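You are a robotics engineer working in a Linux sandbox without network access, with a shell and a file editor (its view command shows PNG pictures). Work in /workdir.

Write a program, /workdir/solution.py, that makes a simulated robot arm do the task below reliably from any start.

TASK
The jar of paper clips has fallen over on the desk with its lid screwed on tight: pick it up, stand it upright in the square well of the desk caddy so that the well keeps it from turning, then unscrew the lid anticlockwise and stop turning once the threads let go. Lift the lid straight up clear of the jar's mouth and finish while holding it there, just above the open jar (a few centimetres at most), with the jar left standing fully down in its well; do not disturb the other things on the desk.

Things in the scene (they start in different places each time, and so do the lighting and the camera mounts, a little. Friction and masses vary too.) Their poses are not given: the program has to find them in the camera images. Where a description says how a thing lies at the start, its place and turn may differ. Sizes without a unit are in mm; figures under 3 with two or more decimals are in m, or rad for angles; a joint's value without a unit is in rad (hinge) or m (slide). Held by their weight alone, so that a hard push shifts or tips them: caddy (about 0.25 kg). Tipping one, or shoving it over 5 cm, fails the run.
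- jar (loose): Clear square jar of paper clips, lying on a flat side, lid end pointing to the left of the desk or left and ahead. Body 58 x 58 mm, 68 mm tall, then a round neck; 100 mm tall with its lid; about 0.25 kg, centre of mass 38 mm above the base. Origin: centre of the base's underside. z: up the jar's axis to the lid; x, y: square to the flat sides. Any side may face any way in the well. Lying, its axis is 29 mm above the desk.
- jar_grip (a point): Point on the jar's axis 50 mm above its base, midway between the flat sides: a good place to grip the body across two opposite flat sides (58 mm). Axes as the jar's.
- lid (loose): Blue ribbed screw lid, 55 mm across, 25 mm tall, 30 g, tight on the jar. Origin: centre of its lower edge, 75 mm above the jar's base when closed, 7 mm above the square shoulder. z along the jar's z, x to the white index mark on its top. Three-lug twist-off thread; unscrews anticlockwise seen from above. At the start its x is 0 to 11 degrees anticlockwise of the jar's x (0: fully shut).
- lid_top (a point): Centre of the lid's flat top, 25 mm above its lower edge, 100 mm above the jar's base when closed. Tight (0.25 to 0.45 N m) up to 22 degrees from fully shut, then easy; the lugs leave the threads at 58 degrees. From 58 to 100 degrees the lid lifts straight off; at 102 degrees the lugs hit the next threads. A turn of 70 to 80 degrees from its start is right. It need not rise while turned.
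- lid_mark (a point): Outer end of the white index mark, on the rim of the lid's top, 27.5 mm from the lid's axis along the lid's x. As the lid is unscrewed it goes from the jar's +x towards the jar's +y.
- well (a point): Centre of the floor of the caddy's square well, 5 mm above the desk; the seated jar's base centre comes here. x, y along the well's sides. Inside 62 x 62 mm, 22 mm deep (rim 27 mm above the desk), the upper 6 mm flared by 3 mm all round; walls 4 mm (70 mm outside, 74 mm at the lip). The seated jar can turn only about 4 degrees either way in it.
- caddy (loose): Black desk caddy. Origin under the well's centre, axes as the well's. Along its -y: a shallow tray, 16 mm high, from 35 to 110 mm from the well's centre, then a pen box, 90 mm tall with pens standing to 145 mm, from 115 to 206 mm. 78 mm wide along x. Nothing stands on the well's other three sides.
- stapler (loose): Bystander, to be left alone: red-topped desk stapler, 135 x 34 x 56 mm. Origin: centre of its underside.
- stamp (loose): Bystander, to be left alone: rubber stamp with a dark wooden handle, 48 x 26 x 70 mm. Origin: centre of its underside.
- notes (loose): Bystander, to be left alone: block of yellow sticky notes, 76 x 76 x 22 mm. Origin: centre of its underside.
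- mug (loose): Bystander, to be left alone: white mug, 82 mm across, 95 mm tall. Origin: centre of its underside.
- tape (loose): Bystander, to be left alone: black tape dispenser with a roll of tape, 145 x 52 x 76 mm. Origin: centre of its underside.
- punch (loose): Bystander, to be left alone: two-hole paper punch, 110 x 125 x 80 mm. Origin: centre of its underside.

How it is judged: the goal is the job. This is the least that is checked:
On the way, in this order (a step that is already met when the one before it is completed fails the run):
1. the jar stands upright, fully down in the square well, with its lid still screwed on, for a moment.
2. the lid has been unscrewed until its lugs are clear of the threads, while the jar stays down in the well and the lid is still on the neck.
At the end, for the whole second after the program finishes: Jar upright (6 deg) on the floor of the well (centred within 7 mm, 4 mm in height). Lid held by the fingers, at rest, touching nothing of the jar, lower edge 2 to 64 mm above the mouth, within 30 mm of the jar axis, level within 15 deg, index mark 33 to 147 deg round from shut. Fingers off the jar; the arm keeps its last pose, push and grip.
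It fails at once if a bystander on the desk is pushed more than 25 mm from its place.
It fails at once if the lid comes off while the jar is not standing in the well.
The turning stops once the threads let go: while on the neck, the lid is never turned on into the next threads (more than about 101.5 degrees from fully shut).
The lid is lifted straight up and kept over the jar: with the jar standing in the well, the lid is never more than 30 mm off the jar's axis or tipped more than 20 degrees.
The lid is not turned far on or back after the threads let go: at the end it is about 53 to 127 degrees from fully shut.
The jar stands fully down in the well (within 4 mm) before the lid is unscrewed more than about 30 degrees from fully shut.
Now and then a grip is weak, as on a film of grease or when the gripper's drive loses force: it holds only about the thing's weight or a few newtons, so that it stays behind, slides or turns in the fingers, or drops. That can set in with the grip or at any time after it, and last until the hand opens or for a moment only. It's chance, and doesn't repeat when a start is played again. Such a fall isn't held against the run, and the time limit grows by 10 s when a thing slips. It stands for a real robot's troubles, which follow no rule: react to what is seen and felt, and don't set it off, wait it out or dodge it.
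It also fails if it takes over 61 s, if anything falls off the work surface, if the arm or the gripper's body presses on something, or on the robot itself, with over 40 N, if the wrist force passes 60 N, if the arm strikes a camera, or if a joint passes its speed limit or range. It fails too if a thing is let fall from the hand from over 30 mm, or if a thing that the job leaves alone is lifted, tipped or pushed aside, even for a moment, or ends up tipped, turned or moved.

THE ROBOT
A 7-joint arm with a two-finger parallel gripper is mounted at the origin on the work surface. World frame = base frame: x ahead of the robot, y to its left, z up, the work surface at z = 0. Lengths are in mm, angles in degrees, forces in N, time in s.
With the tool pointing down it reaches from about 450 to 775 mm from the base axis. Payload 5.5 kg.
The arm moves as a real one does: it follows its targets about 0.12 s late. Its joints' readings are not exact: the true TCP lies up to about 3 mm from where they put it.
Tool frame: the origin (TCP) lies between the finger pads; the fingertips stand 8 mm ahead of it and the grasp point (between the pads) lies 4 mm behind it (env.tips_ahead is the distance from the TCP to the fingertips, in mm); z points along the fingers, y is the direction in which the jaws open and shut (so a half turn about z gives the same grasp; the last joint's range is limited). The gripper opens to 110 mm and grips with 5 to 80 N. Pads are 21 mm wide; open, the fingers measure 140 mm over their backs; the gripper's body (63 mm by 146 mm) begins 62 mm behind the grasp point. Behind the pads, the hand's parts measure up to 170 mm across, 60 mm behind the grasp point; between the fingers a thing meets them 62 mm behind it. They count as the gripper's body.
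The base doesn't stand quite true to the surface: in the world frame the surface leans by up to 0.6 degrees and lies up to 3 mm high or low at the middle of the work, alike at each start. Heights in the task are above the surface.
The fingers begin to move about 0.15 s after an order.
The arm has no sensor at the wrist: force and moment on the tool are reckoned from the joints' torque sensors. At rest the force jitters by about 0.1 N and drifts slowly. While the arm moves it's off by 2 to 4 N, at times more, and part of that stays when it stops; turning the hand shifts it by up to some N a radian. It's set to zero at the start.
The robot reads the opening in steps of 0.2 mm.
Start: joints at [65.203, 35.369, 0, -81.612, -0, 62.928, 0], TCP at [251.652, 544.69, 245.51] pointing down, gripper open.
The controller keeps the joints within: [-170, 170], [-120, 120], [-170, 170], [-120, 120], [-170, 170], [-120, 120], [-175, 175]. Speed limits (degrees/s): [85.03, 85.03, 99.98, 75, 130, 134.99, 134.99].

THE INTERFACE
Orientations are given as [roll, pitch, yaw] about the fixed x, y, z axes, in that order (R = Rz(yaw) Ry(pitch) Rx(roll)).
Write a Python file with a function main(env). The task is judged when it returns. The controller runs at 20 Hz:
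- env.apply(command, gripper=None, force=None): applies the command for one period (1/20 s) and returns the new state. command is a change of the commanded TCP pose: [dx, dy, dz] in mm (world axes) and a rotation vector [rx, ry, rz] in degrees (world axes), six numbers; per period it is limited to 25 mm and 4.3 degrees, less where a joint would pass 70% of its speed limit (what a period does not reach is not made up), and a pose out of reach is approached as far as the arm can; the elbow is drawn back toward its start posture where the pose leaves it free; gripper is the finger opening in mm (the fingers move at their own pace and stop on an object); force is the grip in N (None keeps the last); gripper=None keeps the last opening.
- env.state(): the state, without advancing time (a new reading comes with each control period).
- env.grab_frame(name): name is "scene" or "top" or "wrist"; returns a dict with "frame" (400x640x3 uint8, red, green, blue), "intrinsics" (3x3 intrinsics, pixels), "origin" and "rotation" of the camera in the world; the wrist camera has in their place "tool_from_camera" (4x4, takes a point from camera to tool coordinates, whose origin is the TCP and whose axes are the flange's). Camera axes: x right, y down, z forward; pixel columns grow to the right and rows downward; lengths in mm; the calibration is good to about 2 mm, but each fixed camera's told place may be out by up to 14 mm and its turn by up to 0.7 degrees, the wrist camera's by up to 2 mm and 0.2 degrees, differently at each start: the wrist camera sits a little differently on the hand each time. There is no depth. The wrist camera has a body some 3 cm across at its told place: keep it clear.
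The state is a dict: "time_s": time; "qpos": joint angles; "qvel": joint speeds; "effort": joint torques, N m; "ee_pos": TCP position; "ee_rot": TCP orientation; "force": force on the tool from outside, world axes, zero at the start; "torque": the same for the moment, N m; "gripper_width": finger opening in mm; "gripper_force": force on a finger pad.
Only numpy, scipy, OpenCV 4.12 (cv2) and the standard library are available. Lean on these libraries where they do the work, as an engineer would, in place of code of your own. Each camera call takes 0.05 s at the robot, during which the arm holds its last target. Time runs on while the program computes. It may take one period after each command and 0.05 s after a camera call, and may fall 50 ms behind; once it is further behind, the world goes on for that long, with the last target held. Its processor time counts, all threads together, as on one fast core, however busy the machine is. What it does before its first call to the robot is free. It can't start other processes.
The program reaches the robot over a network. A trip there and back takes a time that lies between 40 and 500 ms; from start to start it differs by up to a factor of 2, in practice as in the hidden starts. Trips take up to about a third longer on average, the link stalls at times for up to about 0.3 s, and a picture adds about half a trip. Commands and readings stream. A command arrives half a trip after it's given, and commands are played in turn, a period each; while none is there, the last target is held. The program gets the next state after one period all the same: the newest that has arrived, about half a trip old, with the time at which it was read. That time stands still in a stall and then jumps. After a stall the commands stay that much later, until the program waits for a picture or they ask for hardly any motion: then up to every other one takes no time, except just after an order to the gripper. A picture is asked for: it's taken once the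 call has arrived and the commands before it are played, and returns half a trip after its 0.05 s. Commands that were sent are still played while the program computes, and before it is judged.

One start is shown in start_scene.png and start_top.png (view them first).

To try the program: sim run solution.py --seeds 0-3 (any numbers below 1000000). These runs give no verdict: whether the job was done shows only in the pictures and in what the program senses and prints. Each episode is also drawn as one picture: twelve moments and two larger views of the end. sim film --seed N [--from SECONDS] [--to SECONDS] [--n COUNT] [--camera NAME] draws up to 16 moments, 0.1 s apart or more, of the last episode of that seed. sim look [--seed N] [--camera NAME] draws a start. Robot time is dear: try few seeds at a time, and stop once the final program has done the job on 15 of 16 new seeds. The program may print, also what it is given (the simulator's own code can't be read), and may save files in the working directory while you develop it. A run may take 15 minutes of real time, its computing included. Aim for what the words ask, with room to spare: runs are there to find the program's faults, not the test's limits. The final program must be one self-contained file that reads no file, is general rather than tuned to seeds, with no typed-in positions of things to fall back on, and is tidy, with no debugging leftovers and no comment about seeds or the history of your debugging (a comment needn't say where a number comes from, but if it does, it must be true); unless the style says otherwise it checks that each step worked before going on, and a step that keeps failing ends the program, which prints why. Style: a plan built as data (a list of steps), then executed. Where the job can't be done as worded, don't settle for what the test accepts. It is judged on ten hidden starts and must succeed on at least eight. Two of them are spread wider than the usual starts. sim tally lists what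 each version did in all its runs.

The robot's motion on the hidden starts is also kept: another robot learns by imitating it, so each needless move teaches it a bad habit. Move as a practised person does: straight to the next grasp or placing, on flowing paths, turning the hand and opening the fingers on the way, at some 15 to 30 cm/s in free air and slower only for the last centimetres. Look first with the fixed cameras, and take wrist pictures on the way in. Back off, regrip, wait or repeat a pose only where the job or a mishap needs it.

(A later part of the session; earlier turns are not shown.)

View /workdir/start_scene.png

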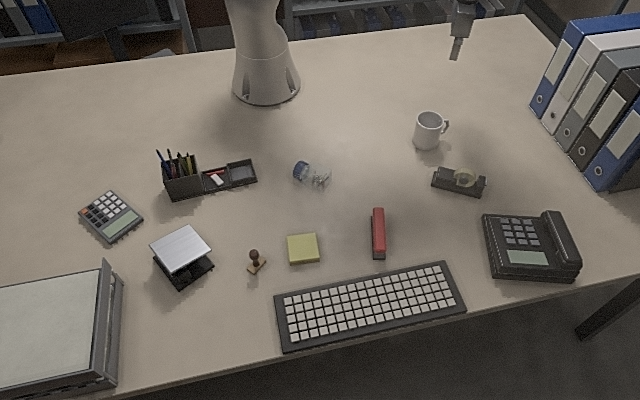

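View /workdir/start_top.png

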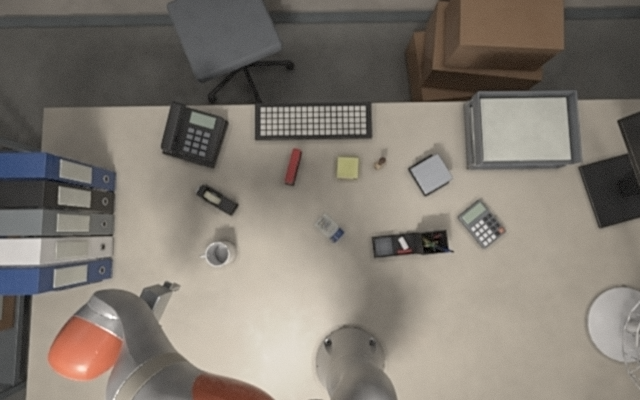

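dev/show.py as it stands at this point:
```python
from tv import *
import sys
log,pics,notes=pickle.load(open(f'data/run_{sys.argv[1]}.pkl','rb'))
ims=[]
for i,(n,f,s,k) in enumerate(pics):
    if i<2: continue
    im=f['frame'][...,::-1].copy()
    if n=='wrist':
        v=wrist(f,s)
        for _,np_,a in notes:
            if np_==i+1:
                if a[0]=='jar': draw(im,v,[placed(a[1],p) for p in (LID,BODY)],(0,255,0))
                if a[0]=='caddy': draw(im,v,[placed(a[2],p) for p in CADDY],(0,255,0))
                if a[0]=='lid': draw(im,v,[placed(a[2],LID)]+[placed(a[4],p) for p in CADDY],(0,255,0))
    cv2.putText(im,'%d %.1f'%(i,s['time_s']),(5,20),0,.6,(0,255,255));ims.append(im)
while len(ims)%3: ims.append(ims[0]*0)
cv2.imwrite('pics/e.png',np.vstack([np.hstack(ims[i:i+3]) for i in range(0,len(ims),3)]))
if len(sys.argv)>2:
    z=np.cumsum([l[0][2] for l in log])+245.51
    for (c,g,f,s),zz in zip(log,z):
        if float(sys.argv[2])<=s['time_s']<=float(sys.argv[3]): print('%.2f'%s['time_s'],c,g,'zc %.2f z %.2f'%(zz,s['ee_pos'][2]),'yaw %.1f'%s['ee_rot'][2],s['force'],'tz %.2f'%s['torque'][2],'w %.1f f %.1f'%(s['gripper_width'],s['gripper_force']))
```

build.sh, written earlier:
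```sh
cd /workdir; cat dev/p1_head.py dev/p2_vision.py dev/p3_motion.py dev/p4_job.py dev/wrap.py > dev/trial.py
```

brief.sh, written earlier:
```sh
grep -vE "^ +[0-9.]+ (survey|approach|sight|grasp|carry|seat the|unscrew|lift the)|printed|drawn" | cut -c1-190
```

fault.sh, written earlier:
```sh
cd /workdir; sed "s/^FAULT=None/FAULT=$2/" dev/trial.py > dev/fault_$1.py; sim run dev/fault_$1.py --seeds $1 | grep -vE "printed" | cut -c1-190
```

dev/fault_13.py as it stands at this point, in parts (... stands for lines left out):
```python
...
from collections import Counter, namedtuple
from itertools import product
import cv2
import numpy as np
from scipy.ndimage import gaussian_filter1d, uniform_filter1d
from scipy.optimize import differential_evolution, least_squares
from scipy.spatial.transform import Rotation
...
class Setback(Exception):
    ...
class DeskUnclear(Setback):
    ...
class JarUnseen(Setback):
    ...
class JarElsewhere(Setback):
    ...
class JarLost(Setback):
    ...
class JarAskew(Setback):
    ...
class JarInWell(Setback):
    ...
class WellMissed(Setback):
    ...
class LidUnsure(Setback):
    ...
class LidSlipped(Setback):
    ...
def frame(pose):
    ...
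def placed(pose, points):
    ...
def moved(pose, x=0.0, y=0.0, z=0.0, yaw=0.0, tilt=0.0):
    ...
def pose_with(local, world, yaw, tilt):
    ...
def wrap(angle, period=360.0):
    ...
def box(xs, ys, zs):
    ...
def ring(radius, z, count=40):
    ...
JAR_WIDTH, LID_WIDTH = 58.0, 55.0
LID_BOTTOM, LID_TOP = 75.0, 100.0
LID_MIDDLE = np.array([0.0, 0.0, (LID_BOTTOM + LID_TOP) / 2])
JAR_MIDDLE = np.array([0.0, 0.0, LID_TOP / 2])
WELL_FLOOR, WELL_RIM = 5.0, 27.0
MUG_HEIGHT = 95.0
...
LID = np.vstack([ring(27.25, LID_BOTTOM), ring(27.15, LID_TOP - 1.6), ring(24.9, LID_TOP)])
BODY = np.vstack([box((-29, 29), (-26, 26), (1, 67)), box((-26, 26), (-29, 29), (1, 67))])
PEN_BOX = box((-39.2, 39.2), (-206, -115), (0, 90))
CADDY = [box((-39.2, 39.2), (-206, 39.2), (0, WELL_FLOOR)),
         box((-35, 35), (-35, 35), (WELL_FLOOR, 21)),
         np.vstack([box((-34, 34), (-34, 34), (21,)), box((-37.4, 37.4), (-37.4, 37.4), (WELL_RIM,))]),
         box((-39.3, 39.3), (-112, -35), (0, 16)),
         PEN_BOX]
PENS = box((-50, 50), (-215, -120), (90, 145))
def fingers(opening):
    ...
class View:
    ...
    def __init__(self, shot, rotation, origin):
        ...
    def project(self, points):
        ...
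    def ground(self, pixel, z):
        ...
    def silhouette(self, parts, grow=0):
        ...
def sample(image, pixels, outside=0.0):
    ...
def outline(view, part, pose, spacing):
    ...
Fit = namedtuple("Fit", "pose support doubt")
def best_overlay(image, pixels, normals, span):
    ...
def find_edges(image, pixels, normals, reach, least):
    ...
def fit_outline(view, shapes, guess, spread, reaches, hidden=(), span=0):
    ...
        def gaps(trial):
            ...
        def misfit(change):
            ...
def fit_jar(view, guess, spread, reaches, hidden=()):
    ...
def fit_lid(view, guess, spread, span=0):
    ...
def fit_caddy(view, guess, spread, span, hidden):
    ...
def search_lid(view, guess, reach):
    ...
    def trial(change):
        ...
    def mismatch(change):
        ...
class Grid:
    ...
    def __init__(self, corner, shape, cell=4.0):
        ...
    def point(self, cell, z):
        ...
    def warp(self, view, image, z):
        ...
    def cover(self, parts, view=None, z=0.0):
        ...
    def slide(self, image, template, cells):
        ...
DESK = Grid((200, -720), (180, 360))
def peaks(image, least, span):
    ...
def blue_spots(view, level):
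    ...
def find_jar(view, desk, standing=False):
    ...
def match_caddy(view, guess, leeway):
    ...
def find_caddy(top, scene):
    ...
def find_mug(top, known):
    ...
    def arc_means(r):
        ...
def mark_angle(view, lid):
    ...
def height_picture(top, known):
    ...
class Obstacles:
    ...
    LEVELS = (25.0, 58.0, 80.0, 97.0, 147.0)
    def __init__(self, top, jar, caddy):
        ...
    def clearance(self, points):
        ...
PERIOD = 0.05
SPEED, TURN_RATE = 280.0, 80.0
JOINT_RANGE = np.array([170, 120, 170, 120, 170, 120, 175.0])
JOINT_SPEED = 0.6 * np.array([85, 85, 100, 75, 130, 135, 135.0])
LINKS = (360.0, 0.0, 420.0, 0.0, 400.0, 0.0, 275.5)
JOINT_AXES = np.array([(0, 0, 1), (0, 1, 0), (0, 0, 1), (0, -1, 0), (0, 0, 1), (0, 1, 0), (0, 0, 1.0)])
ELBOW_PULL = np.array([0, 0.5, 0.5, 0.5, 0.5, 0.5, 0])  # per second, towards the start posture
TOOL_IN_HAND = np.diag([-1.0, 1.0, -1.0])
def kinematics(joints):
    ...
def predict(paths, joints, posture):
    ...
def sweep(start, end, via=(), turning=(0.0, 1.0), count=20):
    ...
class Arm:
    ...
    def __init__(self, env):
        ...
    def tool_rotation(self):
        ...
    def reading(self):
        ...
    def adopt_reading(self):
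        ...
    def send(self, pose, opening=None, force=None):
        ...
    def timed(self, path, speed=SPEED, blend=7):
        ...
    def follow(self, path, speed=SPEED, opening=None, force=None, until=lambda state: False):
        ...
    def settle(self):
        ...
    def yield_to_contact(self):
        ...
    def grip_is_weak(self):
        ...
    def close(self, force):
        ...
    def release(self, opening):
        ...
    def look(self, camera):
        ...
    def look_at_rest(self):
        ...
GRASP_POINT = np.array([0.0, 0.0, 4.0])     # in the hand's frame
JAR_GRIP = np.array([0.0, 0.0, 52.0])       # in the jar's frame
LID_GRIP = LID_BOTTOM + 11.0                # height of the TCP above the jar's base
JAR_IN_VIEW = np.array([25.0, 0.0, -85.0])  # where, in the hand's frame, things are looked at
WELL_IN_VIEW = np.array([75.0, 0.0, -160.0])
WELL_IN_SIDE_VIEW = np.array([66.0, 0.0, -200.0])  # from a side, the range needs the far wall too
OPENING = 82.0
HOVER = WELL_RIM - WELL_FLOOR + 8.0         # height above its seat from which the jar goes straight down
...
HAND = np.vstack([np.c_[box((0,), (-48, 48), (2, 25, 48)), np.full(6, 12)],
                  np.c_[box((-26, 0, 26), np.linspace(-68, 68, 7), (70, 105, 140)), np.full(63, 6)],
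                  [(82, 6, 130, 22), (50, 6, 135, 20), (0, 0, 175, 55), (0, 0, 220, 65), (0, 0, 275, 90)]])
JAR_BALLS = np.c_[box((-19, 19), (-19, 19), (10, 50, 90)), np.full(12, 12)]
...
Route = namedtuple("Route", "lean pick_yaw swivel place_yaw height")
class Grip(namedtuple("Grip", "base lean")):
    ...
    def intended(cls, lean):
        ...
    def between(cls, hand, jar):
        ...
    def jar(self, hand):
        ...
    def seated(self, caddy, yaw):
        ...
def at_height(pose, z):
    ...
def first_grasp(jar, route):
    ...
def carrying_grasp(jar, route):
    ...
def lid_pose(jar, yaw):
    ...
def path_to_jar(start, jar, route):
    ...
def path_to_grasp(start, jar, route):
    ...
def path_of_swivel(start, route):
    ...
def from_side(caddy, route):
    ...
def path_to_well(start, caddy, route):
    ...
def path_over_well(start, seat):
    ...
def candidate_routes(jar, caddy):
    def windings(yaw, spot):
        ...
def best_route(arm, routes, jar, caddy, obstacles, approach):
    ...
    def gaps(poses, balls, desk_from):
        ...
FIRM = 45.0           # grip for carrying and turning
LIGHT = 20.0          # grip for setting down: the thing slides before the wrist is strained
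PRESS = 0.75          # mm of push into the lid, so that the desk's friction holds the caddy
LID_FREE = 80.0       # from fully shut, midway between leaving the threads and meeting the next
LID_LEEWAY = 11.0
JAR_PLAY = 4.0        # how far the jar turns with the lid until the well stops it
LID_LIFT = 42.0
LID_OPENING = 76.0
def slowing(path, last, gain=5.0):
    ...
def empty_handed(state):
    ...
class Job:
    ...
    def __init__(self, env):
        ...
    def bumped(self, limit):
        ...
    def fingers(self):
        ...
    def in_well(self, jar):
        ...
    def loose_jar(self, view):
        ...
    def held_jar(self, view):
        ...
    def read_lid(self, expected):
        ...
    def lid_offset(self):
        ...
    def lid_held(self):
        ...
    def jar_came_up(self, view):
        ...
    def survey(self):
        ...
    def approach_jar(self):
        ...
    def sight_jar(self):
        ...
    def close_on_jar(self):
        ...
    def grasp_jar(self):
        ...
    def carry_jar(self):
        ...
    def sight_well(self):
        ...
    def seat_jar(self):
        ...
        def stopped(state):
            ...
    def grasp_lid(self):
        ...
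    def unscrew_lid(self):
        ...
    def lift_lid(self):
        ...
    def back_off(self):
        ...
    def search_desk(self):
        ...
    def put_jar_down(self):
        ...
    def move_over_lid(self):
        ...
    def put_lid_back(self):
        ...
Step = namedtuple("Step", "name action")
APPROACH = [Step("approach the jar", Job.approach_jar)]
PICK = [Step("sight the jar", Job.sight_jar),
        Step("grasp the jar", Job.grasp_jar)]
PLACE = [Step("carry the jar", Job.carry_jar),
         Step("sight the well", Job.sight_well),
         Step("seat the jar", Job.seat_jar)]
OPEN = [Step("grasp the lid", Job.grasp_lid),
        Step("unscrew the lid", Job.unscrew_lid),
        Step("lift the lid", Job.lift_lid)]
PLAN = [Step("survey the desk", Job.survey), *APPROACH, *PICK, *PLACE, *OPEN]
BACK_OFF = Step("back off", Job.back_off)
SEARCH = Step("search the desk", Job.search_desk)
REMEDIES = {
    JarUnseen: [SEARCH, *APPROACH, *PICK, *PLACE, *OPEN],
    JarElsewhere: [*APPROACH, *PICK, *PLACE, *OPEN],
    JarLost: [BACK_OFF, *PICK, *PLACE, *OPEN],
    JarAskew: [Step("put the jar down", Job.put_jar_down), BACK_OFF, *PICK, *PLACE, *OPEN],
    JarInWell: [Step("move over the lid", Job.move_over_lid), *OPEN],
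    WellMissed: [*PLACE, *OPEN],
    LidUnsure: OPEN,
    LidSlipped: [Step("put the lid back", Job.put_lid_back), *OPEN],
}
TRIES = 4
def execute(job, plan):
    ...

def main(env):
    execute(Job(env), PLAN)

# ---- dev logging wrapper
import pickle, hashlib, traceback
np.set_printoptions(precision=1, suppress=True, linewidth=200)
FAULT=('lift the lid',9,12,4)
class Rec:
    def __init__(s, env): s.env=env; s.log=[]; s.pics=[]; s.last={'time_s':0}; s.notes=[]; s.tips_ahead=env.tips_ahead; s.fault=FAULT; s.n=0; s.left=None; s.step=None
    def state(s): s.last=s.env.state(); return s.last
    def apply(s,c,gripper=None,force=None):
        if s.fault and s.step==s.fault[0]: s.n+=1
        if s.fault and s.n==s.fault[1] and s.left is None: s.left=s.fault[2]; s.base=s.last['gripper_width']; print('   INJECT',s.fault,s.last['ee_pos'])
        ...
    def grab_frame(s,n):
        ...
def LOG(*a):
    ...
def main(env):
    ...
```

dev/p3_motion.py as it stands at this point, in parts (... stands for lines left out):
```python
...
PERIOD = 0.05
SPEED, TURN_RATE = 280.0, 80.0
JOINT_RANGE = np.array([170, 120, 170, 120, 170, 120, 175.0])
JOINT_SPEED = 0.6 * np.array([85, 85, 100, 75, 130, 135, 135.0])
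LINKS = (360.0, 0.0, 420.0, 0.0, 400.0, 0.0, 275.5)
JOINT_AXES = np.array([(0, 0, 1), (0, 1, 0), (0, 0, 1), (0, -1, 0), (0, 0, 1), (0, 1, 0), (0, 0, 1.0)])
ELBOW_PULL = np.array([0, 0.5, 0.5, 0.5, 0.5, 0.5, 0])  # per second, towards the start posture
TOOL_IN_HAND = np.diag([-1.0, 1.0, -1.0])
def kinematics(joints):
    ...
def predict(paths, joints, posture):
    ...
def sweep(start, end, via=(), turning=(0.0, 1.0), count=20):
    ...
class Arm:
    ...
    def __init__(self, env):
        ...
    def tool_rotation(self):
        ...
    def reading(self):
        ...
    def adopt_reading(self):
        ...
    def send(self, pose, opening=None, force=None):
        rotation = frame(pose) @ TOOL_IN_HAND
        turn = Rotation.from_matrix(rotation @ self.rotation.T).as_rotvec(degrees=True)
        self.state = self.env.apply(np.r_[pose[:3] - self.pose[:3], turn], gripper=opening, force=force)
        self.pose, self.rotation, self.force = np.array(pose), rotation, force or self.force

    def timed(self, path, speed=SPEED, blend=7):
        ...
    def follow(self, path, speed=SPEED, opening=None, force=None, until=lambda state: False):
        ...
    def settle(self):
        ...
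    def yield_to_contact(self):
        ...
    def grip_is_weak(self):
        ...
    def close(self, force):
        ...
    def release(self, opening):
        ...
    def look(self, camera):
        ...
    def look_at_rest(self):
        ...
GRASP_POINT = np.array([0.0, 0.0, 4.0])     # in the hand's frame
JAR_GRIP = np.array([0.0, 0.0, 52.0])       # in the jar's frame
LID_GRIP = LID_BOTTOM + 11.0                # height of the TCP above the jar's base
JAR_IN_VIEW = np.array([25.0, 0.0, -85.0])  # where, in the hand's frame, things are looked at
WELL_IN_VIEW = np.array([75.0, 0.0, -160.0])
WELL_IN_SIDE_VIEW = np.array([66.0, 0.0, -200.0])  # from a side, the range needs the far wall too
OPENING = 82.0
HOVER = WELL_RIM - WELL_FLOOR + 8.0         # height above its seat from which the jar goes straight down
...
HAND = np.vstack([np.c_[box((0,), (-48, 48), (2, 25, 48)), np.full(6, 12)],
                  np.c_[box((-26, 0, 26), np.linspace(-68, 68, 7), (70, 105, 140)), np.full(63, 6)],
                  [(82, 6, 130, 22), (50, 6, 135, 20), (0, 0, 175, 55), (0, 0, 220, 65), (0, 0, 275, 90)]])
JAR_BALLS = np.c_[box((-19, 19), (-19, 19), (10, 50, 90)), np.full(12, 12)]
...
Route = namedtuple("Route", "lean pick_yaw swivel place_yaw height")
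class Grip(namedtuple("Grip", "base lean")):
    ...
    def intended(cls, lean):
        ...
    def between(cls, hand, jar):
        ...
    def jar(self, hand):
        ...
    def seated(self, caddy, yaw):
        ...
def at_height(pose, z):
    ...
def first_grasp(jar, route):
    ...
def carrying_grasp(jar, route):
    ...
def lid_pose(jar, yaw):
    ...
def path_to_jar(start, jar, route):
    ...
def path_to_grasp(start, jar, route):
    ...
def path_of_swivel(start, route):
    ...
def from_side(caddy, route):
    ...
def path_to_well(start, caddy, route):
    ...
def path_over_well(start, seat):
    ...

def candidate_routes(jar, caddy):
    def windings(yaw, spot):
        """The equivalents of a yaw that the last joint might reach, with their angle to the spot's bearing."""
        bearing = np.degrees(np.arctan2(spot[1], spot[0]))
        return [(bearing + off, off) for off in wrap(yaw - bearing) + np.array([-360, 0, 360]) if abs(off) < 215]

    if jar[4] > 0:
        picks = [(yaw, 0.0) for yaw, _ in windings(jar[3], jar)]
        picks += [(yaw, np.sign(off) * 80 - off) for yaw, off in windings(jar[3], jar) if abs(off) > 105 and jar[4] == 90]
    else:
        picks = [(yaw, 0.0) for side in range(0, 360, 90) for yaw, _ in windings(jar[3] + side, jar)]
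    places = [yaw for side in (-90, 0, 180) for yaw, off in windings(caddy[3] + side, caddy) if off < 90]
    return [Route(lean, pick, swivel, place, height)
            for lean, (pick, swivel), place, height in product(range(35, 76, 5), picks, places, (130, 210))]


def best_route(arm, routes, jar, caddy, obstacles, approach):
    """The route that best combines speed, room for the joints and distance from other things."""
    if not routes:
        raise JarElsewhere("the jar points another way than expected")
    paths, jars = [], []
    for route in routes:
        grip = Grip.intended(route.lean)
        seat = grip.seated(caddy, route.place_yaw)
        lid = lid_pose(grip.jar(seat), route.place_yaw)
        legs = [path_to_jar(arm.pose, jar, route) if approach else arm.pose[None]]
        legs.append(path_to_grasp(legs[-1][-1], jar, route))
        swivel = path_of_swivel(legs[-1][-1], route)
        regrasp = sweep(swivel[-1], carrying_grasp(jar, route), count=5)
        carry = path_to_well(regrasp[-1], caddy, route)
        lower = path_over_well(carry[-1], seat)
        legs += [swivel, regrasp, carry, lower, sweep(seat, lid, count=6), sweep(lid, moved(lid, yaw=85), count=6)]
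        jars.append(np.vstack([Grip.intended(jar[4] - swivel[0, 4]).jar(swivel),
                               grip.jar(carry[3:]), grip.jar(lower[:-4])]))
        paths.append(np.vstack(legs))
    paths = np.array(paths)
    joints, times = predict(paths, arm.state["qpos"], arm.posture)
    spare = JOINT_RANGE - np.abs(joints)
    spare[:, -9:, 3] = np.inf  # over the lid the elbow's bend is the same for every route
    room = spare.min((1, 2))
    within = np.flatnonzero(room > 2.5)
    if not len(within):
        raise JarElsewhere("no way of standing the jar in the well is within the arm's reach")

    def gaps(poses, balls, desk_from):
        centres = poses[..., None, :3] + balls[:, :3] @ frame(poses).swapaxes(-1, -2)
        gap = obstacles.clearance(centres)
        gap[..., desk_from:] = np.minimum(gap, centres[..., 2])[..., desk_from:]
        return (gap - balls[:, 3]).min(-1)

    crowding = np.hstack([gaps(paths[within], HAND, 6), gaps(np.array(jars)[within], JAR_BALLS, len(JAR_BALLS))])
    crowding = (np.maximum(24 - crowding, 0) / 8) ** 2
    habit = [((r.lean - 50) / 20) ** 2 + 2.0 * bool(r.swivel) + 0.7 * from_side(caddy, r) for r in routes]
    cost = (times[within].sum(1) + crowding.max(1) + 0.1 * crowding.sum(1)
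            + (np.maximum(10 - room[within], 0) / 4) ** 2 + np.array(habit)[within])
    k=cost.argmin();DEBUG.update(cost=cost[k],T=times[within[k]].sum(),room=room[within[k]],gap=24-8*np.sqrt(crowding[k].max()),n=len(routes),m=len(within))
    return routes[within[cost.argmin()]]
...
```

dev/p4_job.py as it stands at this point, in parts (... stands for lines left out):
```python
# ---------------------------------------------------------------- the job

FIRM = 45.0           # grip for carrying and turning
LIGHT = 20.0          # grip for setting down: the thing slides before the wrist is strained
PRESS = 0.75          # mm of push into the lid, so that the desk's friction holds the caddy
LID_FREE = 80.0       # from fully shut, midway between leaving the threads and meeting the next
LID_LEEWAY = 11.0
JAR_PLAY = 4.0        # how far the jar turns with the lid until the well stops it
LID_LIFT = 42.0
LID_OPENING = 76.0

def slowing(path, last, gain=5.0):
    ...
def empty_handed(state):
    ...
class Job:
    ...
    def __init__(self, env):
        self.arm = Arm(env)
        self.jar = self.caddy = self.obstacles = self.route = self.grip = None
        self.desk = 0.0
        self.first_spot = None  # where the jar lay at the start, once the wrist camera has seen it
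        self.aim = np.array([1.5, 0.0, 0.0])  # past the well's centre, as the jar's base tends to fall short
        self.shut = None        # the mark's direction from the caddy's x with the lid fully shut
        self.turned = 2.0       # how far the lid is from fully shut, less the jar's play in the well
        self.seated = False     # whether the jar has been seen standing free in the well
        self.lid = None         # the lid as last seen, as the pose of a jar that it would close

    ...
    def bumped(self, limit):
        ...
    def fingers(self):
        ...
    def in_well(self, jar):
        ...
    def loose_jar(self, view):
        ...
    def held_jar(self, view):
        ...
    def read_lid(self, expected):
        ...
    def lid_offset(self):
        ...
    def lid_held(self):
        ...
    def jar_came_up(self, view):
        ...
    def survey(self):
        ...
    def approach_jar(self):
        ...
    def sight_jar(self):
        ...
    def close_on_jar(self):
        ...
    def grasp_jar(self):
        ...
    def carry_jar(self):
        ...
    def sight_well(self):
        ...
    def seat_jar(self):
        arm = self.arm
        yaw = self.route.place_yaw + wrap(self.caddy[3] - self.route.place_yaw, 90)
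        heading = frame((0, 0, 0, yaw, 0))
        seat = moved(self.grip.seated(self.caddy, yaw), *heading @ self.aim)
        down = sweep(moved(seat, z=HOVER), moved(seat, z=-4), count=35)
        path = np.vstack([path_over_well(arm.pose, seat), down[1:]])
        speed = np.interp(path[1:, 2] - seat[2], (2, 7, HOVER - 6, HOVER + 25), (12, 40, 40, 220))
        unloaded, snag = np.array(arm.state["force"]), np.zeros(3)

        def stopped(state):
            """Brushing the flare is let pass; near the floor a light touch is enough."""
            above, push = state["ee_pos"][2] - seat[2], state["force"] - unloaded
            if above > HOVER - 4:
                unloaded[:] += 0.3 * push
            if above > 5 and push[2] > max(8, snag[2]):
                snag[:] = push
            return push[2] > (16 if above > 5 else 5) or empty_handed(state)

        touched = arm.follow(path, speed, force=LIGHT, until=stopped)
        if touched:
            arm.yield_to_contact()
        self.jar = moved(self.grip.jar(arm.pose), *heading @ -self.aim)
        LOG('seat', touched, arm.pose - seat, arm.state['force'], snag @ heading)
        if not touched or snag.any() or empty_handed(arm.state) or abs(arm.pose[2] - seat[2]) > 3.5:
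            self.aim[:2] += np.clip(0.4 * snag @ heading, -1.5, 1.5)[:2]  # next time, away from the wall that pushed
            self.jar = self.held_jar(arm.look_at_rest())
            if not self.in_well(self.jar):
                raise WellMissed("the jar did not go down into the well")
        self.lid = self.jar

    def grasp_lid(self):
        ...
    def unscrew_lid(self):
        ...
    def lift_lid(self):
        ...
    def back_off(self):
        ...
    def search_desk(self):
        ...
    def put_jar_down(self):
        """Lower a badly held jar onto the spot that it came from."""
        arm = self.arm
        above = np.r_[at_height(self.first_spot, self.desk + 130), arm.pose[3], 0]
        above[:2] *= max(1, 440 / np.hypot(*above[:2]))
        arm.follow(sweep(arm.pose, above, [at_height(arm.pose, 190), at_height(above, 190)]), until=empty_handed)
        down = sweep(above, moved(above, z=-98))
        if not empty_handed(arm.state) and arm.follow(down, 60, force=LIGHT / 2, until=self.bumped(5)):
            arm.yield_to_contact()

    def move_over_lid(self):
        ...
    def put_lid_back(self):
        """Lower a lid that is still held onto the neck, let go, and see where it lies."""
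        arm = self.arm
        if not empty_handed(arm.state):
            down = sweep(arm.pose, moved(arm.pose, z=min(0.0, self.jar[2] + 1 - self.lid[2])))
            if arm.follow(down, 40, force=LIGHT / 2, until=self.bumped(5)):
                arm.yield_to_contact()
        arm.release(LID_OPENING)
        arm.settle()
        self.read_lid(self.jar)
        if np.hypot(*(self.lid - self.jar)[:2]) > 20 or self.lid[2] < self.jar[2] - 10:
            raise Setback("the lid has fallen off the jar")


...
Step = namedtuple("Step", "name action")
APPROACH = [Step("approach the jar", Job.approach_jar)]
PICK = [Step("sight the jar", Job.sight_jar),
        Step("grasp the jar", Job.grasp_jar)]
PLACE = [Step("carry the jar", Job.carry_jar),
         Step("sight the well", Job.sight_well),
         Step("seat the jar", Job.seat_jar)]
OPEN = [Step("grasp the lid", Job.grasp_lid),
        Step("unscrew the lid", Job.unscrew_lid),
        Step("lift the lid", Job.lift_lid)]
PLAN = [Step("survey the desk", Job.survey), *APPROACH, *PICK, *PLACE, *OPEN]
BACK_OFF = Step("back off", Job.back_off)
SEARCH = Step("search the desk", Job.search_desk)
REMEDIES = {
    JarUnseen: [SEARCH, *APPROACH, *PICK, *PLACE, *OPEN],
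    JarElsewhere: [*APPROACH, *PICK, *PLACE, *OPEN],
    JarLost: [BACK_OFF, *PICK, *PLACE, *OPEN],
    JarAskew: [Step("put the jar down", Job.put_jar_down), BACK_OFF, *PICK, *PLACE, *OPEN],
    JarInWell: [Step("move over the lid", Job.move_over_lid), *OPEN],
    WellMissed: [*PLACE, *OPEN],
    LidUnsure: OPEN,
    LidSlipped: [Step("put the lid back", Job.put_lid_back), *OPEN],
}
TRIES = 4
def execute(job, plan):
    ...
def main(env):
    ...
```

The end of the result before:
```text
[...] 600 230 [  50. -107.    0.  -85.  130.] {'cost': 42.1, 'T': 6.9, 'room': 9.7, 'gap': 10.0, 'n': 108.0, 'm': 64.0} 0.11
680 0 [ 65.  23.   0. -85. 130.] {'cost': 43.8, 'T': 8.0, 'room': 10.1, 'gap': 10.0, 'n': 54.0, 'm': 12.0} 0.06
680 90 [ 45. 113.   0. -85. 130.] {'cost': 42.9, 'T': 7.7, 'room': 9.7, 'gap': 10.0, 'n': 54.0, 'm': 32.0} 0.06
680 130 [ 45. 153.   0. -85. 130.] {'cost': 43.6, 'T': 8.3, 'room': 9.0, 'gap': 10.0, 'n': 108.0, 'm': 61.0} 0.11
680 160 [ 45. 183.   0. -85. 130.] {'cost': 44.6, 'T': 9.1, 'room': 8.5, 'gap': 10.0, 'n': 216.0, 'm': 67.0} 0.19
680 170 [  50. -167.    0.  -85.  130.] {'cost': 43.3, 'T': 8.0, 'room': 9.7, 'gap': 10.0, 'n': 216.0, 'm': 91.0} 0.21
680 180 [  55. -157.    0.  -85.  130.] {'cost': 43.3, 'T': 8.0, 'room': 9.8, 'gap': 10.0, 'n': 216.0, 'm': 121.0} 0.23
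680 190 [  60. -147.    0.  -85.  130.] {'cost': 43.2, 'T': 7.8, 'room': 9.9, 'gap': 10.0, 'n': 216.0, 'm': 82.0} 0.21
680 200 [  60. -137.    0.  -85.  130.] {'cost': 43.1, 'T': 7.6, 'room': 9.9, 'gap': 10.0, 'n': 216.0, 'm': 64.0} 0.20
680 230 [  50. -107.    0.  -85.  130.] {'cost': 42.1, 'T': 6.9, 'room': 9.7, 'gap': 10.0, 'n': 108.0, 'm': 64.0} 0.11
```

```bash
cd /workdir; sed -i 's/    if jar\[4\] > 0:/    if jar[4] > 5:/; s/abs(off) > 105 and jar\[4\] == 90/abs(off) > 105 and jar[4] > 85/' dev/p3_motion.py; sh dev/build.sh; sed 's/+ 2.0 \* bool(r.swivel)/- 30.0 * bool(r.swivel)/' dev/trial.py > dev/swivel.py; sim run dev/swivel.py --seeds 12 | grep -v printed | cut -c1-190;  sh dev/fault.sh 13 "('lift the lid',9,12,4)" | sh dev/brief.sh
```

```text
seed 12: ran (19.92 s, 0.97 s of it while the program computed)
  peaks (forces smoothed over 0.04 s; joint_speed as a share of its limit): {'wrist_N': 38.44, 'joint_speed': 0.6}
     0.00 survey the desk
     0.21 survey [559.6 281.3  29.  204.9  90. ] [ 504.8 -113.6   -0.     1.9    0. ]
     0.21 approach the jar
     0.21 route [  50.  -155.1  101.8  -88.1  130. ] {'cost': -20.7, 'T': 9.0, 'room': 13.8, 'gap': 19.7, 'n': 216.0, 'm': 75.0}
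     3.92 sight the jar
     4.36 jar [559.7 270.   30.4 204.1  90. ] 0.81 0.09
     4.36 route [  50.  -155.9  101.6  -88.1  130. ] {'cost': -23.6, 'T': 6.2, 'room': 12.0, 'gap': 21.1, 'n': 108.0, 'm': 40.0}
     4.36 grasp the jar
     8.98 carry the jar
    10.44 sight the well
    10.82 held [498.9  33.2  79.7 -88.1  27.5] 0.98 0.03 [-0.3  0.9  1.6 -0.  -0. ] [ 0.  -0.9 -0.6 -0.  -0.7] 0.98
    10.82 caddy [ 504.4 -123.8    1.4    1.9    0. ] [ 508.4 -132.     4.4    1.    -0. ] 0.97 0.12
    10.82 seat the jar
    13.28 seat True [ 0.1 -0.1 -1.1 -0.  -0.1] [-1.5 13.3 34.4] [0. 0. 0.]
    13.28 grasp the lid
    15.62 lid [ 508.6 -132.2   94.4  -89.    -0. ] [ 508.8 -134.4    9.7  -89.    -0. ] 0.88 [ 509.4 -132.     4.4    0.7   -0. ] 0.99 3.01
    15.62 turned -2.71 [2.2 0.2 1.3] 91.29
    15.62 unscrew the lid
    17.39 lid [ 506.5 -134.1   94.4   -6.4   -0. ] [ 508.  -134.2    9.1   -6.4   -0. ] 0.87 [ 509.3 -131.6    4.4    1.3   -0. ] 0.99 0.07
    17.39 turned 78.7 [1.5 0.1 0.7] 172.7
    17.39 lift the lid
    18.52 lid [ 506.4 -134.2  136.2   -6.3   -0. ] [ 507.8 -134.2   50.8   -6.3   -0. ] 0.84 [ 509.5 -131.5    4.4    1.    -0. ] 0.99 0.08
    18.52 turned 79.03 [1.3 0.1 0.6] 173.03
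    18.52 body 0.37 1.0
    Done: the lid is held above the open jar, 79 degrees from shut.
    TAG 8cd6
seed 12 drawn, picture: /workdir/pics/film_37_12.png
1 run
seed 13: ran (20.64 s, 1.06 s of it while the program computed)
  peaks (forces smoothed over 0.04 s; joint_speed as a share of its limit): {'wrist_N': 18.08, 'joint_speed': 0.6}
     0.23 route [  70.  -120.9    0.   -88.3  130. ] {'cost': 8.3, 'T': 7.0, 'room': 10.8, 'gap': 20.3, 'n': 216.0, 'm': 34.0}
     3.84 jar [505.  279.9  30.3 241.2  90. ] 0.78 0.13
     3.84 route [  70.  -118.8    0.   -88.3  130. ] {'cost': 6.0, 'T': 4.8, 'room': 8.8, 'gap': 21.6, 'n': 108.0, 'm': 34.0}
     7.23 held [553.8  53.1  63.2 -88.3  38.5] 0.95 0.04 [-2.1  1.6  1.9 -0.  -0. ] [ 0.  -0.4 -0.5 -0.  -0.3] 0.9
     7.23 caddy [ 561.4 -130.5    1.3    1.7   -0. ] [ 559.  -125.6    3.5    0.8   -0. ] 0.82 0.16
     9.75 seat True [ 0.1 -0.1 -1.1 -0.  -0. ] [10.2  7.2 11.2] [0. 0. 0.]
    12.08 lid [ 559.1 -125.8   93.5  -89.2   -0. ] [ 558.1 -126.9    9.5  -89.2   -0. ] 0.75 [ 559.5 -125.6    3.5    0.7    0. ] 0.96 3.01
    12.08 turned -1.72 [ 1.1 -1.   2. ] 92.28
    14.59 lid [ 558.  -126.8   93.5   -7.5   -0. ] [ 558.2 -127.9    8.9   -7.5   -0. ] 0.75 [ 560.2 -126.8    3.5    1.    -0. ] 0.99 0.07
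    14.59 turned 79.0 [ 0.4 -1.1  1.4] 173.0
       INJECT ('lift the lid', 9, 12, 4) [ 557.9 -126.8   98.2]
    15.73 lid [ 558.  -126.8  135.4   -7.5   -0. ] [ 557.9 -127.1    9.3    1.3    0.3] 0.95 [ 560.4 -126.8    3.5    1.    -0. ] 0.99 0.08
    15.73 turned 75.03 [  0.4  -0.3 -40.1] 169.03
    Setback in 'lift the lid': the lid slipped in the fingers as it was lifted.
    15.73 put the lid back
    16.82 lid [ 558.  -126.8  134.7   -7.5   -0. ] [ 558.  -127.3    8.3   -7.5   -0. ] 0.93 [ 560.6 -126.8    3.5    1.    -0. ] 0.99 0.08
    16.82 turned 75.04 [  0.1  -0.5 -40.4] 169.04
    17.84 lid [ 558.1 -127.3   94.4   -7.5   -0. ] [ 557.6 -128.4    8.6   -7.5   -0. ] 0.72 [ 560.2 -126.8    3.5    1.    -0. ] 0.99 0.07
    17.84 turned 75.02 [-0.3 -1.1  0.2] 169.02
    19.25 lid [ 558.1 -127.3  136.4   -7.5   -0. ] [ 557.3 -128.3   50.2   -7.5   -0. ] 0.75 [ 560.5 -126.9    3.5    1.    -0. ] 0.99 0.08
    19.25 turned 76.03 [-0.7 -1.  -0.2] 170.03
    19.25 body 0.31 0.95
    Done: the lid is held above the open jar, 76 degrees from shut.
    TAG 1568f
1 run
```

View /workdir/pics/film_37_12.png

```bash
cd /workdir; python3 dev/show.py 8cd6 12.9 13.6 | cut -c1-150;  python3 dev/show.py 8cd6 5.2 9.2 | cut -c1-150 | awk 'NR%3==0'
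```

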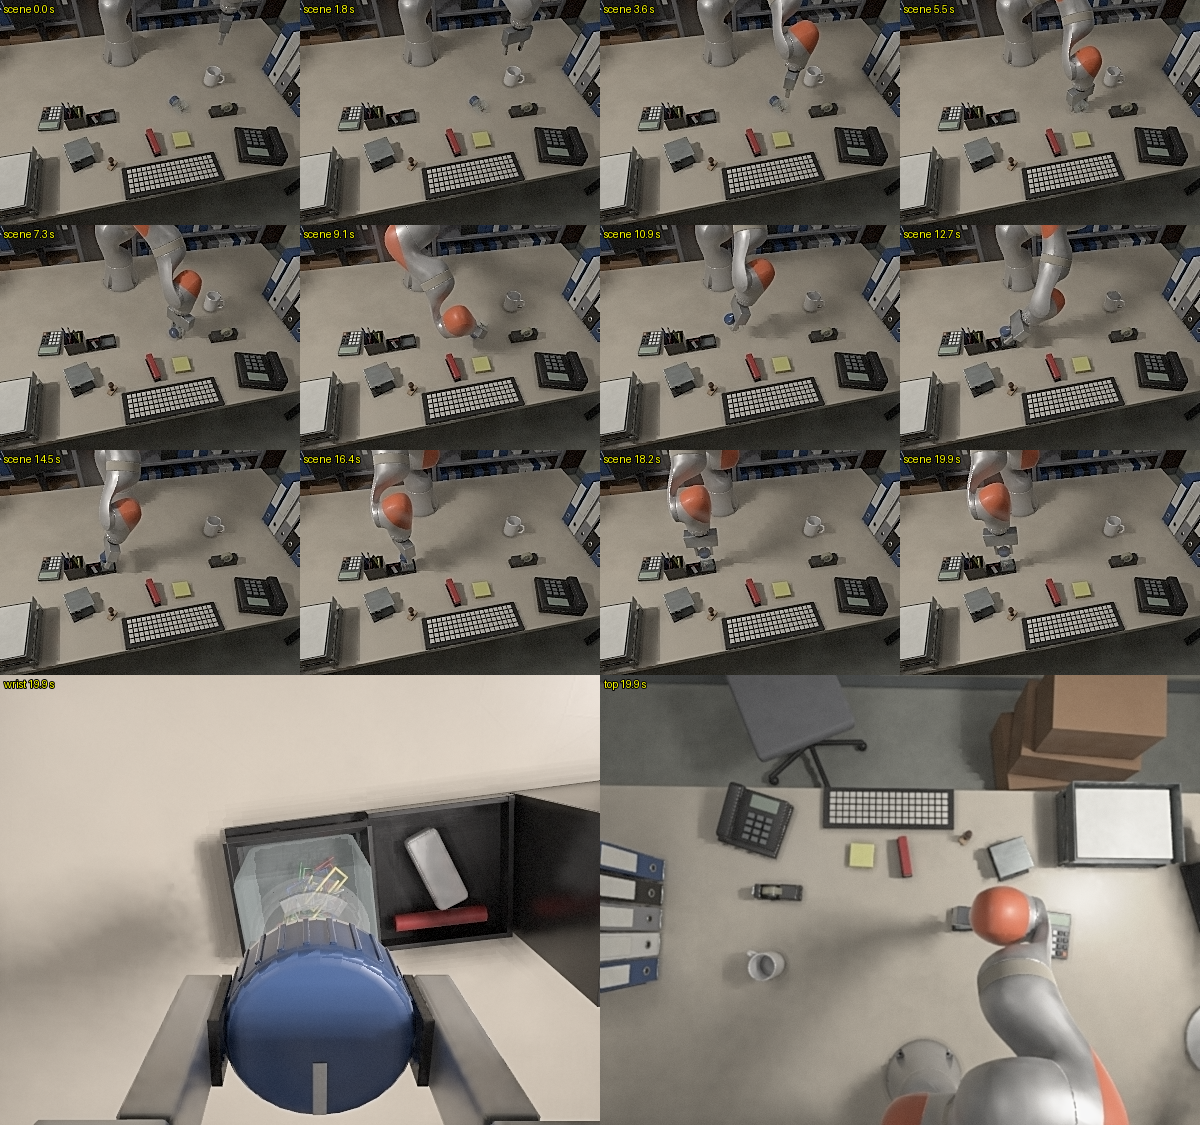

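```text
12.97 [ 0.   0.  -0.6  0.   0.   0. ] None zc 56.73 z 58.55 yaw 91.0 [ 0.5  2.9 -2.3] tz -0.52 w 57.8 f 20.0
13.03 [ 0.   0.  -0.6  0.   0.   0. ] None zc 56.13 z 58.14 yaw 91.0 [ 0.3  3.3 -2. ] tz -0.54 w 57.8 f 20.0
13.07 [ 0.   0.  -0.6  0.   0.   0. ] None zc 55.55 z 57.84 yaw 91.0 [ 0.2  2.9 -2.1] tz -0.47 w 57.8 f 20.0
13.12 [ 0.   0.  -0.5  0.   0.   0. ] None zc 55.06 z 57.40 yaw 91.0 [ 0.   2.9 -1.7] tz -0.43 w 57.8 f 20.0
13.16 [ 0.   0.  -0.4  0.   0.   0. ] None zc 54.66 z 57.05 yaw 91.0 [ 0.   3.  -1.8] tz -0.49 w 57.8 f 20.0
13.22 [ 0.   0.  -0.3  0.   0.   0. ] None zc 54.35 z 56.70 yaw 91.0 [-0.5  9.1 22.1] tz -0.47 w 57.8 f 20.0
13.28 [ 0.1 -0.1  2.4 -0.1 -0.  -0. ] None zc 56.77 z 56.58 yaw 91.0 [-1.5 13.3 34.4] tz -0.72 w 57.8 f 20.0
13.32 [0. 0. 0. 0. 0. 0.] 76.0 zc 56.77 z 56.43 yaw 91.0 [-1.9 12.6 37. ] tz -0.93 w 57.8 f 20.0
13.37 [0. 0. 0. 0. 0. 0.] None zc 56.77 z 56.14 yaw 90.9 [-2.2 11.7 38. ] tz -0.90 w 57.8 f 20.0
13.43 [0. 0. 0. 0. 0. 0.] None zc 56.77 z 56.20 yaw 91.0 [ 0.2  2.4 15.2] tz -0.55 w 57.8 f 20.0
13.47 [0. 0. 0. 0. 0. 0.] None zc 56.77 z 56.34 yaw 91.0 [-0.4  1.8 -0.9] tz -0.33 w 57.8 f 20.0
13.52 [0. 0. 0. 0. 0. 0.] None zc 56.77 z 56.42 yaw 91.0 [-0.4  2.4 -2. ] tz -0.35 w 57.8 f 20.0
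13.57 [0. 0. 0. 0. 0. 0.] None zc 56.77 z 56.57 yaw 91.0 [-0.4  2.   0.5] tz -0.26 w 61.0 f 0.0
5.33 [-0.  -0.  -0.2  0.   0.   0. ] None zc 26.45 z 30.87 yaw 24.1 [ 0.5 -0.2 -1.8] tz -0.12 w 82.0 f 0.0
5.48 [0. 0. 0. 0. 0. 0.] None zc 26.45 z 26.85 yaw 24.1 [ 1.  -0.3  0.5] tz -0.18 w 82.0 f 0.0
5.64 [0. 0. 0. 0. 0. 0.] None zc 26.45 z 26.46 yaw 24.1 [ 3.1 -1.7  0.1] tz -0.12 w 57.8 f 45.1
5.78 [ 0.   0.   0.6 -0.  -0.   1.1] None zc 27.50 z 26.47 yaw 24.1 [ 1.2 -0.5  0.8] tz -0.21 w 57.8 f 45.0
5.94 [0.  0.  0.8 0.  0.  2.9] None zc 29.72 z 27.42 yaw 26.1 [ 1.8  0.4 -2.2] tz -0.34 w 57.8 f 45.0
6.08 [ 0.   0.   0.5 -0.   0.   4. ] None zc 32.00 z 29.38 yaw 32.3 [ 2.2  0.2 -1.7] tz -0.44 w 57.8 f 45.0
6.24 [0.  0.  0.3 0.  0.  4. ] None zc 33.11 z 31.65 yaw 43.7 [ 0.8 -0.6 -2.5] tz -0.10 w 57.8 f 45.0
6.38 [0.  0.  0.1 0.  0.  4. ] None zc 33.68 z 32.80 yaw 54.9 [ 2.8  0.2 -1.9] tz -0.46 w 57.8 f 45.0
6.54 [ 0.  0. -0. -0.  0.  4.] None zc 33.72 z 33.46 yaw 67.6 [ 1.3  0.3 -2.4] tz -0.21 w 57.8 f 45.0
6.69 [ 0.   0.  -0.2  0.   0.   4. ] None zc 33.22 z 33.53 yaw 79.6 [ 1.3  0.7 -1.9] tz -0.23 w 57.8 f 45.0
6.84 [ 0.   0.  -0.4 -0.   0.   4. ] None zc 32.18 z 33.06 yaw 91.6 [ 2.   2.1 -3.6] tz -0.51 w 57.8 f 45.0
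6.98 [ 0.   0.  -0.9  0.   0.   3.7] None zc 30.30 z 32.13 yaw 102.9 [ 2.5  2.9 -1.1] tz -0.59 w 57.8 f 45.0
7.14 [ 0.   0.  -0.7  0.  -0.   1.9] None zc 28.00 z 30.27 yaw 114.9 [ 0.7  1.5 -2.6] tz -0.24 w 57.8 f 45.0
7.28 [ 0.   0.  -0.4 -0.  -0.   0.2] None zc 26.45 z 28.76 yaw 120.7 [-0.6  2.3 -1.7] tz -0.45 w 57.8 f 45.0
7.44 [0. 0. 0. 0. 0. 0.] None zc 26.45 z 26.94 yaw 125.0 [1.3 0.6 3.9] tz -0.22 w 57.8 f 45.0
7.58 [0. 0. 0. 0. 0. 0.] None zc 26.45 z 26.61 yaw 125.7 [0.1 1.2 0.9] tz -0.20 w 64.6 f 0.0
7.74 [-0.   0.1  0.   0.9  0.6  0. ] None zc 26.50 z 26.45 yaw 125.7 [-0.1  1.1  1.1] tz -0.19 w 81.3 f 0.0
7.88 [-0.1  0.1  0.1  1.9  1.4 -0. ] None zc 26.63 z 26.46 yaw 125.8 [0.4 1.2 0.6] tz -0.10 w 82.0 f 0.0
8.04 [-0.1  0.2  0.1  2.6  1.8 -0. ] None zc 26.84 z 26.29 yaw 125.8 [-0.1  2.9  2.1] tz -0.27 w 82.0 f 0.0
8.19 [-0.1  0.2  0.1  3.   2.2 -0. ] None zc 27.09 z 26.00 yaw 125.7 [0.6 2.3 0.5] tz -0.17 w 82.0 f 0.0
8.33 [-0.1  0.1  0.1  2.   1.4 -0. ] None zc 27.29 z 25.97 yaw 125.7 [-0.3  1.   0.4] tz -0.18 w 82.0 f 0.0
8.48 [-0.   0.   0.   0.6  0.4 -0. ] None zc 27.38 z 26.33 yaw 125.6 [ 1.1  2.1 -0.6] tz -0.18 w 82.0 f 0.0
8.63 [0. 0. 0. 0. 0. 0.] None zc 27.38 z 26.85 yaw 125.6 [0.4 1.8 1.1] tz -0.28 w 82.0 f 0.0
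8.78 [0. 0. 0. 0. 0. 0.] None zc 27.38 z 27.18 yaw 125.7 [-0.1  2.5  1.3] tz -0.25 w 82.0 f 0.0
8.93 [0. 0. 0. 0. 0. 0.] None zc 27.38 z 27.34 yaw 125.7 [-0.4  2.6  0.8] tz -0.36 w 57.8 f 45.0
9.09 [-0.  -0.7  3.9  0.   0.   0. ] None zc 33.28 z 27.34 yaw 125.7 [-0.6  2.6  0.5] tz -0.34 w 57.8 f 45.0
```

```bash
cd /workdir; python3 - <<'E'
s=open('dev/p4_job.py').read()
s=s.replace("""        touched = arm.follow(path, speed, force=LIGHT, until=stopped)
        if touched:
            arm.yield_to_contact()
        self.jar = moved(self.grip.jar(arm.pose), *heading @ -self.aim)
""","""        for pose in arm.timed(path, speed):
            arm.send(pose, force=LIGHT if pose[2] - seat[2] > 9 else GENTLE)
            touched = stopped(arm.state)
            if touched:
                arm.yield_to_contact()
                break
        self.jar = self.grip.jar(arm.pose)
""")
s=s.replace("""LIGHT = 20.0          # grip for setting down: the thing slides before the wrist is strained
""","""LIGHT = 20.0          # grip for entering the well: the jar slides before the wrist is strained
GENTLE = 12.0         # grip for touching down
""").replace("force=LIGHT / 2","force=GENTLE").replace("np.array([1.5, 0.0, 0.0])","np.array([1.2, 0.0, 0.0])")
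open('dev/p4_job.py','w').write(s)
s=open('dev/p3_motion.py').read()
s=s.replace("""        self.state = self.env.apply(np.r_[pose[:3] - self.pose[:3], turn], gripper=opening, force=force)
""","""        self.state = self.env.apply(np.r_[pose[:3] - self.pose[:3], turn], gripper=opening,
                                    force=None if force == self.force else force)
""")
open('dev/p3_motion.py','w').write(s)
E
sh dev/build.sh; sh dev/fault.sh 15 "('seat the jar',27,12,5)" | sh dev/brief.sh; sh dev/fault.sh 16 "('unscrew the lid',14,9,2)" | sh dev/brief.sh;  sh dev/fault.sh 17 "('carry the jar',24,1,0.3)" | sh dev/brief.sh
```

```text
seed 15: ran (18.47 s, 0.83 s of it while the program computed)
  peaks (forces smoothed over 0.04 s; joint_speed as a share of its limit): {'wrist_N': 24.33, 'joint_speed': 0.61}
     0.28 route [ 60.  166.5   0.  -78.3 130. ] {'cost': 9.0, 'T': 8.1, 'room': 21.2, 'gap': 20.0, 'n': 108.0, 'm': 48.0}
     2.74 jar [588.2 312.7  30.6 159.5  90. ] 0.79 0.16
     2.74 route [ 60.  159.5   0.  -78.3 130. ] {'cost': 6.9, 'T': 6.6, 'room': 21.6, 'gap': 21.6, 'n': 108.0, 'm': 48.0}
     8.59 held [566.5 138.7  72.3 -78.3  33. ] 0.98 0.04 [1.6 0.8 2.4 0.  0. ] [-0.   0.2  0.3  0.   0.2] 0.97
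     8.59 caddy [599.1 -28.2   1.6  11.7  -0. ] [602.3 -35.8   3.5  11.5  -0. ] 0.92 0.14
       INJECT ('seat the jar', 27, 12, 5) [600.1 -34.1  98.5]
    11.16 seat True [ 0.  -0.1  0.3 -0.  -0. ] [-6.1  2.9 26.6] [0. 0. 0.]
    14.03 lid [602.7 -37.   94.9 -78.5  -0. ] [604.6 -37.4   9.  -78.5   0. ] 0.92 [603.1 -35.7   3.5  11.1  -0. ] 0.85 2.95
    14.03 turned -0.13 [0.7 1.8 0.2] 93.87
    15.85 lid [602.1 -37.8  94.9   1.6  -0. ] [602.4 -35.9   8.8   1.6  -0. ] 0.88 [600.9 -34.9   3.5  11.7  -0. ] 0.96 0.07
    15.85 turned 80.28 [ 0.3  1.9 -0. ] 174.28
    17.07 lid [602.1 -37.8 136.8   1.7  -0. ] [601.8 -35.9  50.3   1.7  -0. ] 0.87 [600.9 -34.7   3.5  11.5   0. ] 0.96 0.08
    17.07 turned 80.53 [-0.2  1.8 -0.5] 174.53
    17.07 body 0.32 0.99
    Done: the lid is held above the open jar, 81 degrees from shut.
    TAG 77bbf
1 run
seed 16: ran (22.0 s, 0.82 s of it while the program computed)
  peaks (forces smoothed over 0.04 s; joint_speed as a share of its limit): {'wrist_N': 17.79, 'joint_speed': 0.61}
     0.27 route [ 60.  170.    0.  -83.5 130. ] {'cost': 12.7, 'T': 8.7, 'room': 2.5, 'gap': 20.0, 'n': 108.0, 'm': 34.0}
     2.73 jar [481.5 283.5  33.5 166.8  90. ] 0.87 0.14
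     2.73 route [ 60.  166.8   0.  -83.5 210. ] {'cost': 8.9, 'T': 7.2, 'room': 5.2, 'gap': 24.0, 'n': 108.0, 'm': 51.0}
     8.72 held [451.9 170.2  73.6 -83.4  33. ] 0.91 0.04 [-0.2 -0.   0.8 -0.  -0. ] [ 0.4 -3.3 -2.   0.  -3.1] 0.93
     8.72 caddy [471.3   1.8   4.5   6.5  -0. ] [471.9  -4.8   3.9   6.5  -0. ] 0.97 0.14
    11.07 seat True [ 0.  -0.   1.1 -0.  -0. ] [-4.   9.6 16.9] [ 4.2  0.3 12.4]
    11.42 held [471.9  -7.4  10.3 -83.5   0. ] 0.77 0.07 [-0.3 -1.5  0.8 -0.   0. ] [-0.9  7.9  0.7 -0.   5.5] 0.95
    13.84 lid [471.9  -7.7  97.1 -83.5  -0. ] [471.6  -1.5   9.8 -83.5   0. ] 0.91 [473.   -2.3   3.9   6.   -0. ] 0.99 2.99
    13.84 turned 1.0 [-6.3  0.4 -1.4] 95.0
    Setback in 'grasp the lid': the fingers have no firm hold of the lid.
    15.01 lid [471.5  -1.5  96.3 -83.5  -0. ] [472.   -1.3   9.8 -83.5   0. ] 0.93 [473.1  -2.3   3.9   6.   -0. ] 0.99 2.99
    15.01 turned 1.04 [-0.2  0.5 -0.5] 95.04
       INJECT ('unscrew the lid', 14, 9, 2) [471.8  -1.5  95.7]
    17.23 lid [471.6  -1.4  96.3  -4.6  -0. ] [471.4  -1.1  10.3  -4.6  -0. ] 0.78 [471.2  -4.1   3.9   6.4  -0. ] 0.7 0.08
    17.23 turned 65.64 [-0.3  0.3  0.1] 159.64
    Setback in 'unscrew the lid': the lid slipped in the fingers and is 66 degrees from shut.
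    18.43 lid [471.3  -1.2  96.9  -4.6  -0. ] [471.2  -0.9   9.9  -4.6  -0. ] 0.8 [471.3  -3.9   3.9   6.3  -0. ] 0.69 0.08
    18.43 turned 66.69 [-0.2  0.3 -0.9] 160.69
    19.45 lid [471.3  -1.2  96.9   8.7  -0. ] [471.   -0.9   9.9   8.7  -0. ] 0.78 [471.2  -4.    3.9   6.6   0. ] 0.89 0.07
    19.45 turned 79.45 [-0.2  0.3 -1. ] 173.45
    20.60 lid [471.3  -1.1 138.7   8.8  -0. ] [470.5  -0.9  51.3   8.8  -0. ] 0.75 [471.3  -3.9   3.9   6.2   0. ] 0.85 0.07
    20.60 turned 79.76 [-0.8  0.4 -1.5] 173.76
    20.60 body 0.18 0.97
    Done: the lid is held above the open jar, 80 degrees from shut.
    TAG 9a69f
1 run
seed 17: ran (17.38 s, 0.89 s of it while the program computed)
  peaks (forces smoothed over 0.04 s; joint_speed as a share of its limit): {'wrist_N': 10.88, 'joint_speed': 0.62}
     0.21 route [ 45.  145.9   0.  -85.9 130. ] {'cost': 8.6, 'T': 8.3, 'room': 16.5, 'gap': 20.6, 'n': 108.0, 'm': 56.0}
     3.11 jar [634.1 129.7  29.5 145.1  90. ] 0.89 0.16
     3.11 route [ 50.  145.1   0.  -85.9 130. ] {'cost': 6.5, 'T': 6.4, 'room': 18.4, 'gap': 21.1, 'n': 108.0, 'm': 52.0}
       INJECT ('carry the jar', 24, 1, 0.3) [583.1 142.4  96.3]
     8.57 held [529.7  95.1  79.1 -85.8  27.5] 0.97 0.04 [-0.5  0.4  2.1 -0.  -0. ] [ 0.  -0.6 -0.4 -0.  -0.5] 0.98
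     8.57 caddy [541.4 -60.9   0.5   4.1   0. ] [540.2 -68.1   4.6   3.   -0. ] 0.99 0.13
    10.90 seat True [ 0.1  0.  -0.6 -0.  -0. ] [ 2.7 -7.9 10.7] [0. 0. 0.]
    12.88 lid [540.4 -69.3  95.2 -87.   -0. ] [540.9 -70.7   9.8 -87.    0. ] 0.82 [541.7 -68.    4.6   2.8  -0. ] 0.99 3.01
    12.88 turned -0.76 [1.5 0.4 0.6] 93.24
    14.67 lid [539.1 -70.5  95.2  -6.3  -0. ] [540.3 -70.3   9.4  -6.3  -0. ] 0.83 [541.2 -68.4   4.6   3.5  -0. ] 0.46 0.08
    14.67 turned 80.24 [1.2 0.4 0.3] 174.24
    15.98 lid [539.  -70.6 137.1  -6.2  -0. ] [539.4 -70.3  50.7  -6.2  -0. ] 0.81 [548.1 -67.4   4.6   1.2  -0. ] 0.54 0.12
    15.98 turned 81.8 [ 0.4  0.3 -0.5] 175.8
    15.98 body 0.25 0.88
    Done: the lid is held above the open jar, 82 degrees from shut.
    TAG 1759f
1 run
```

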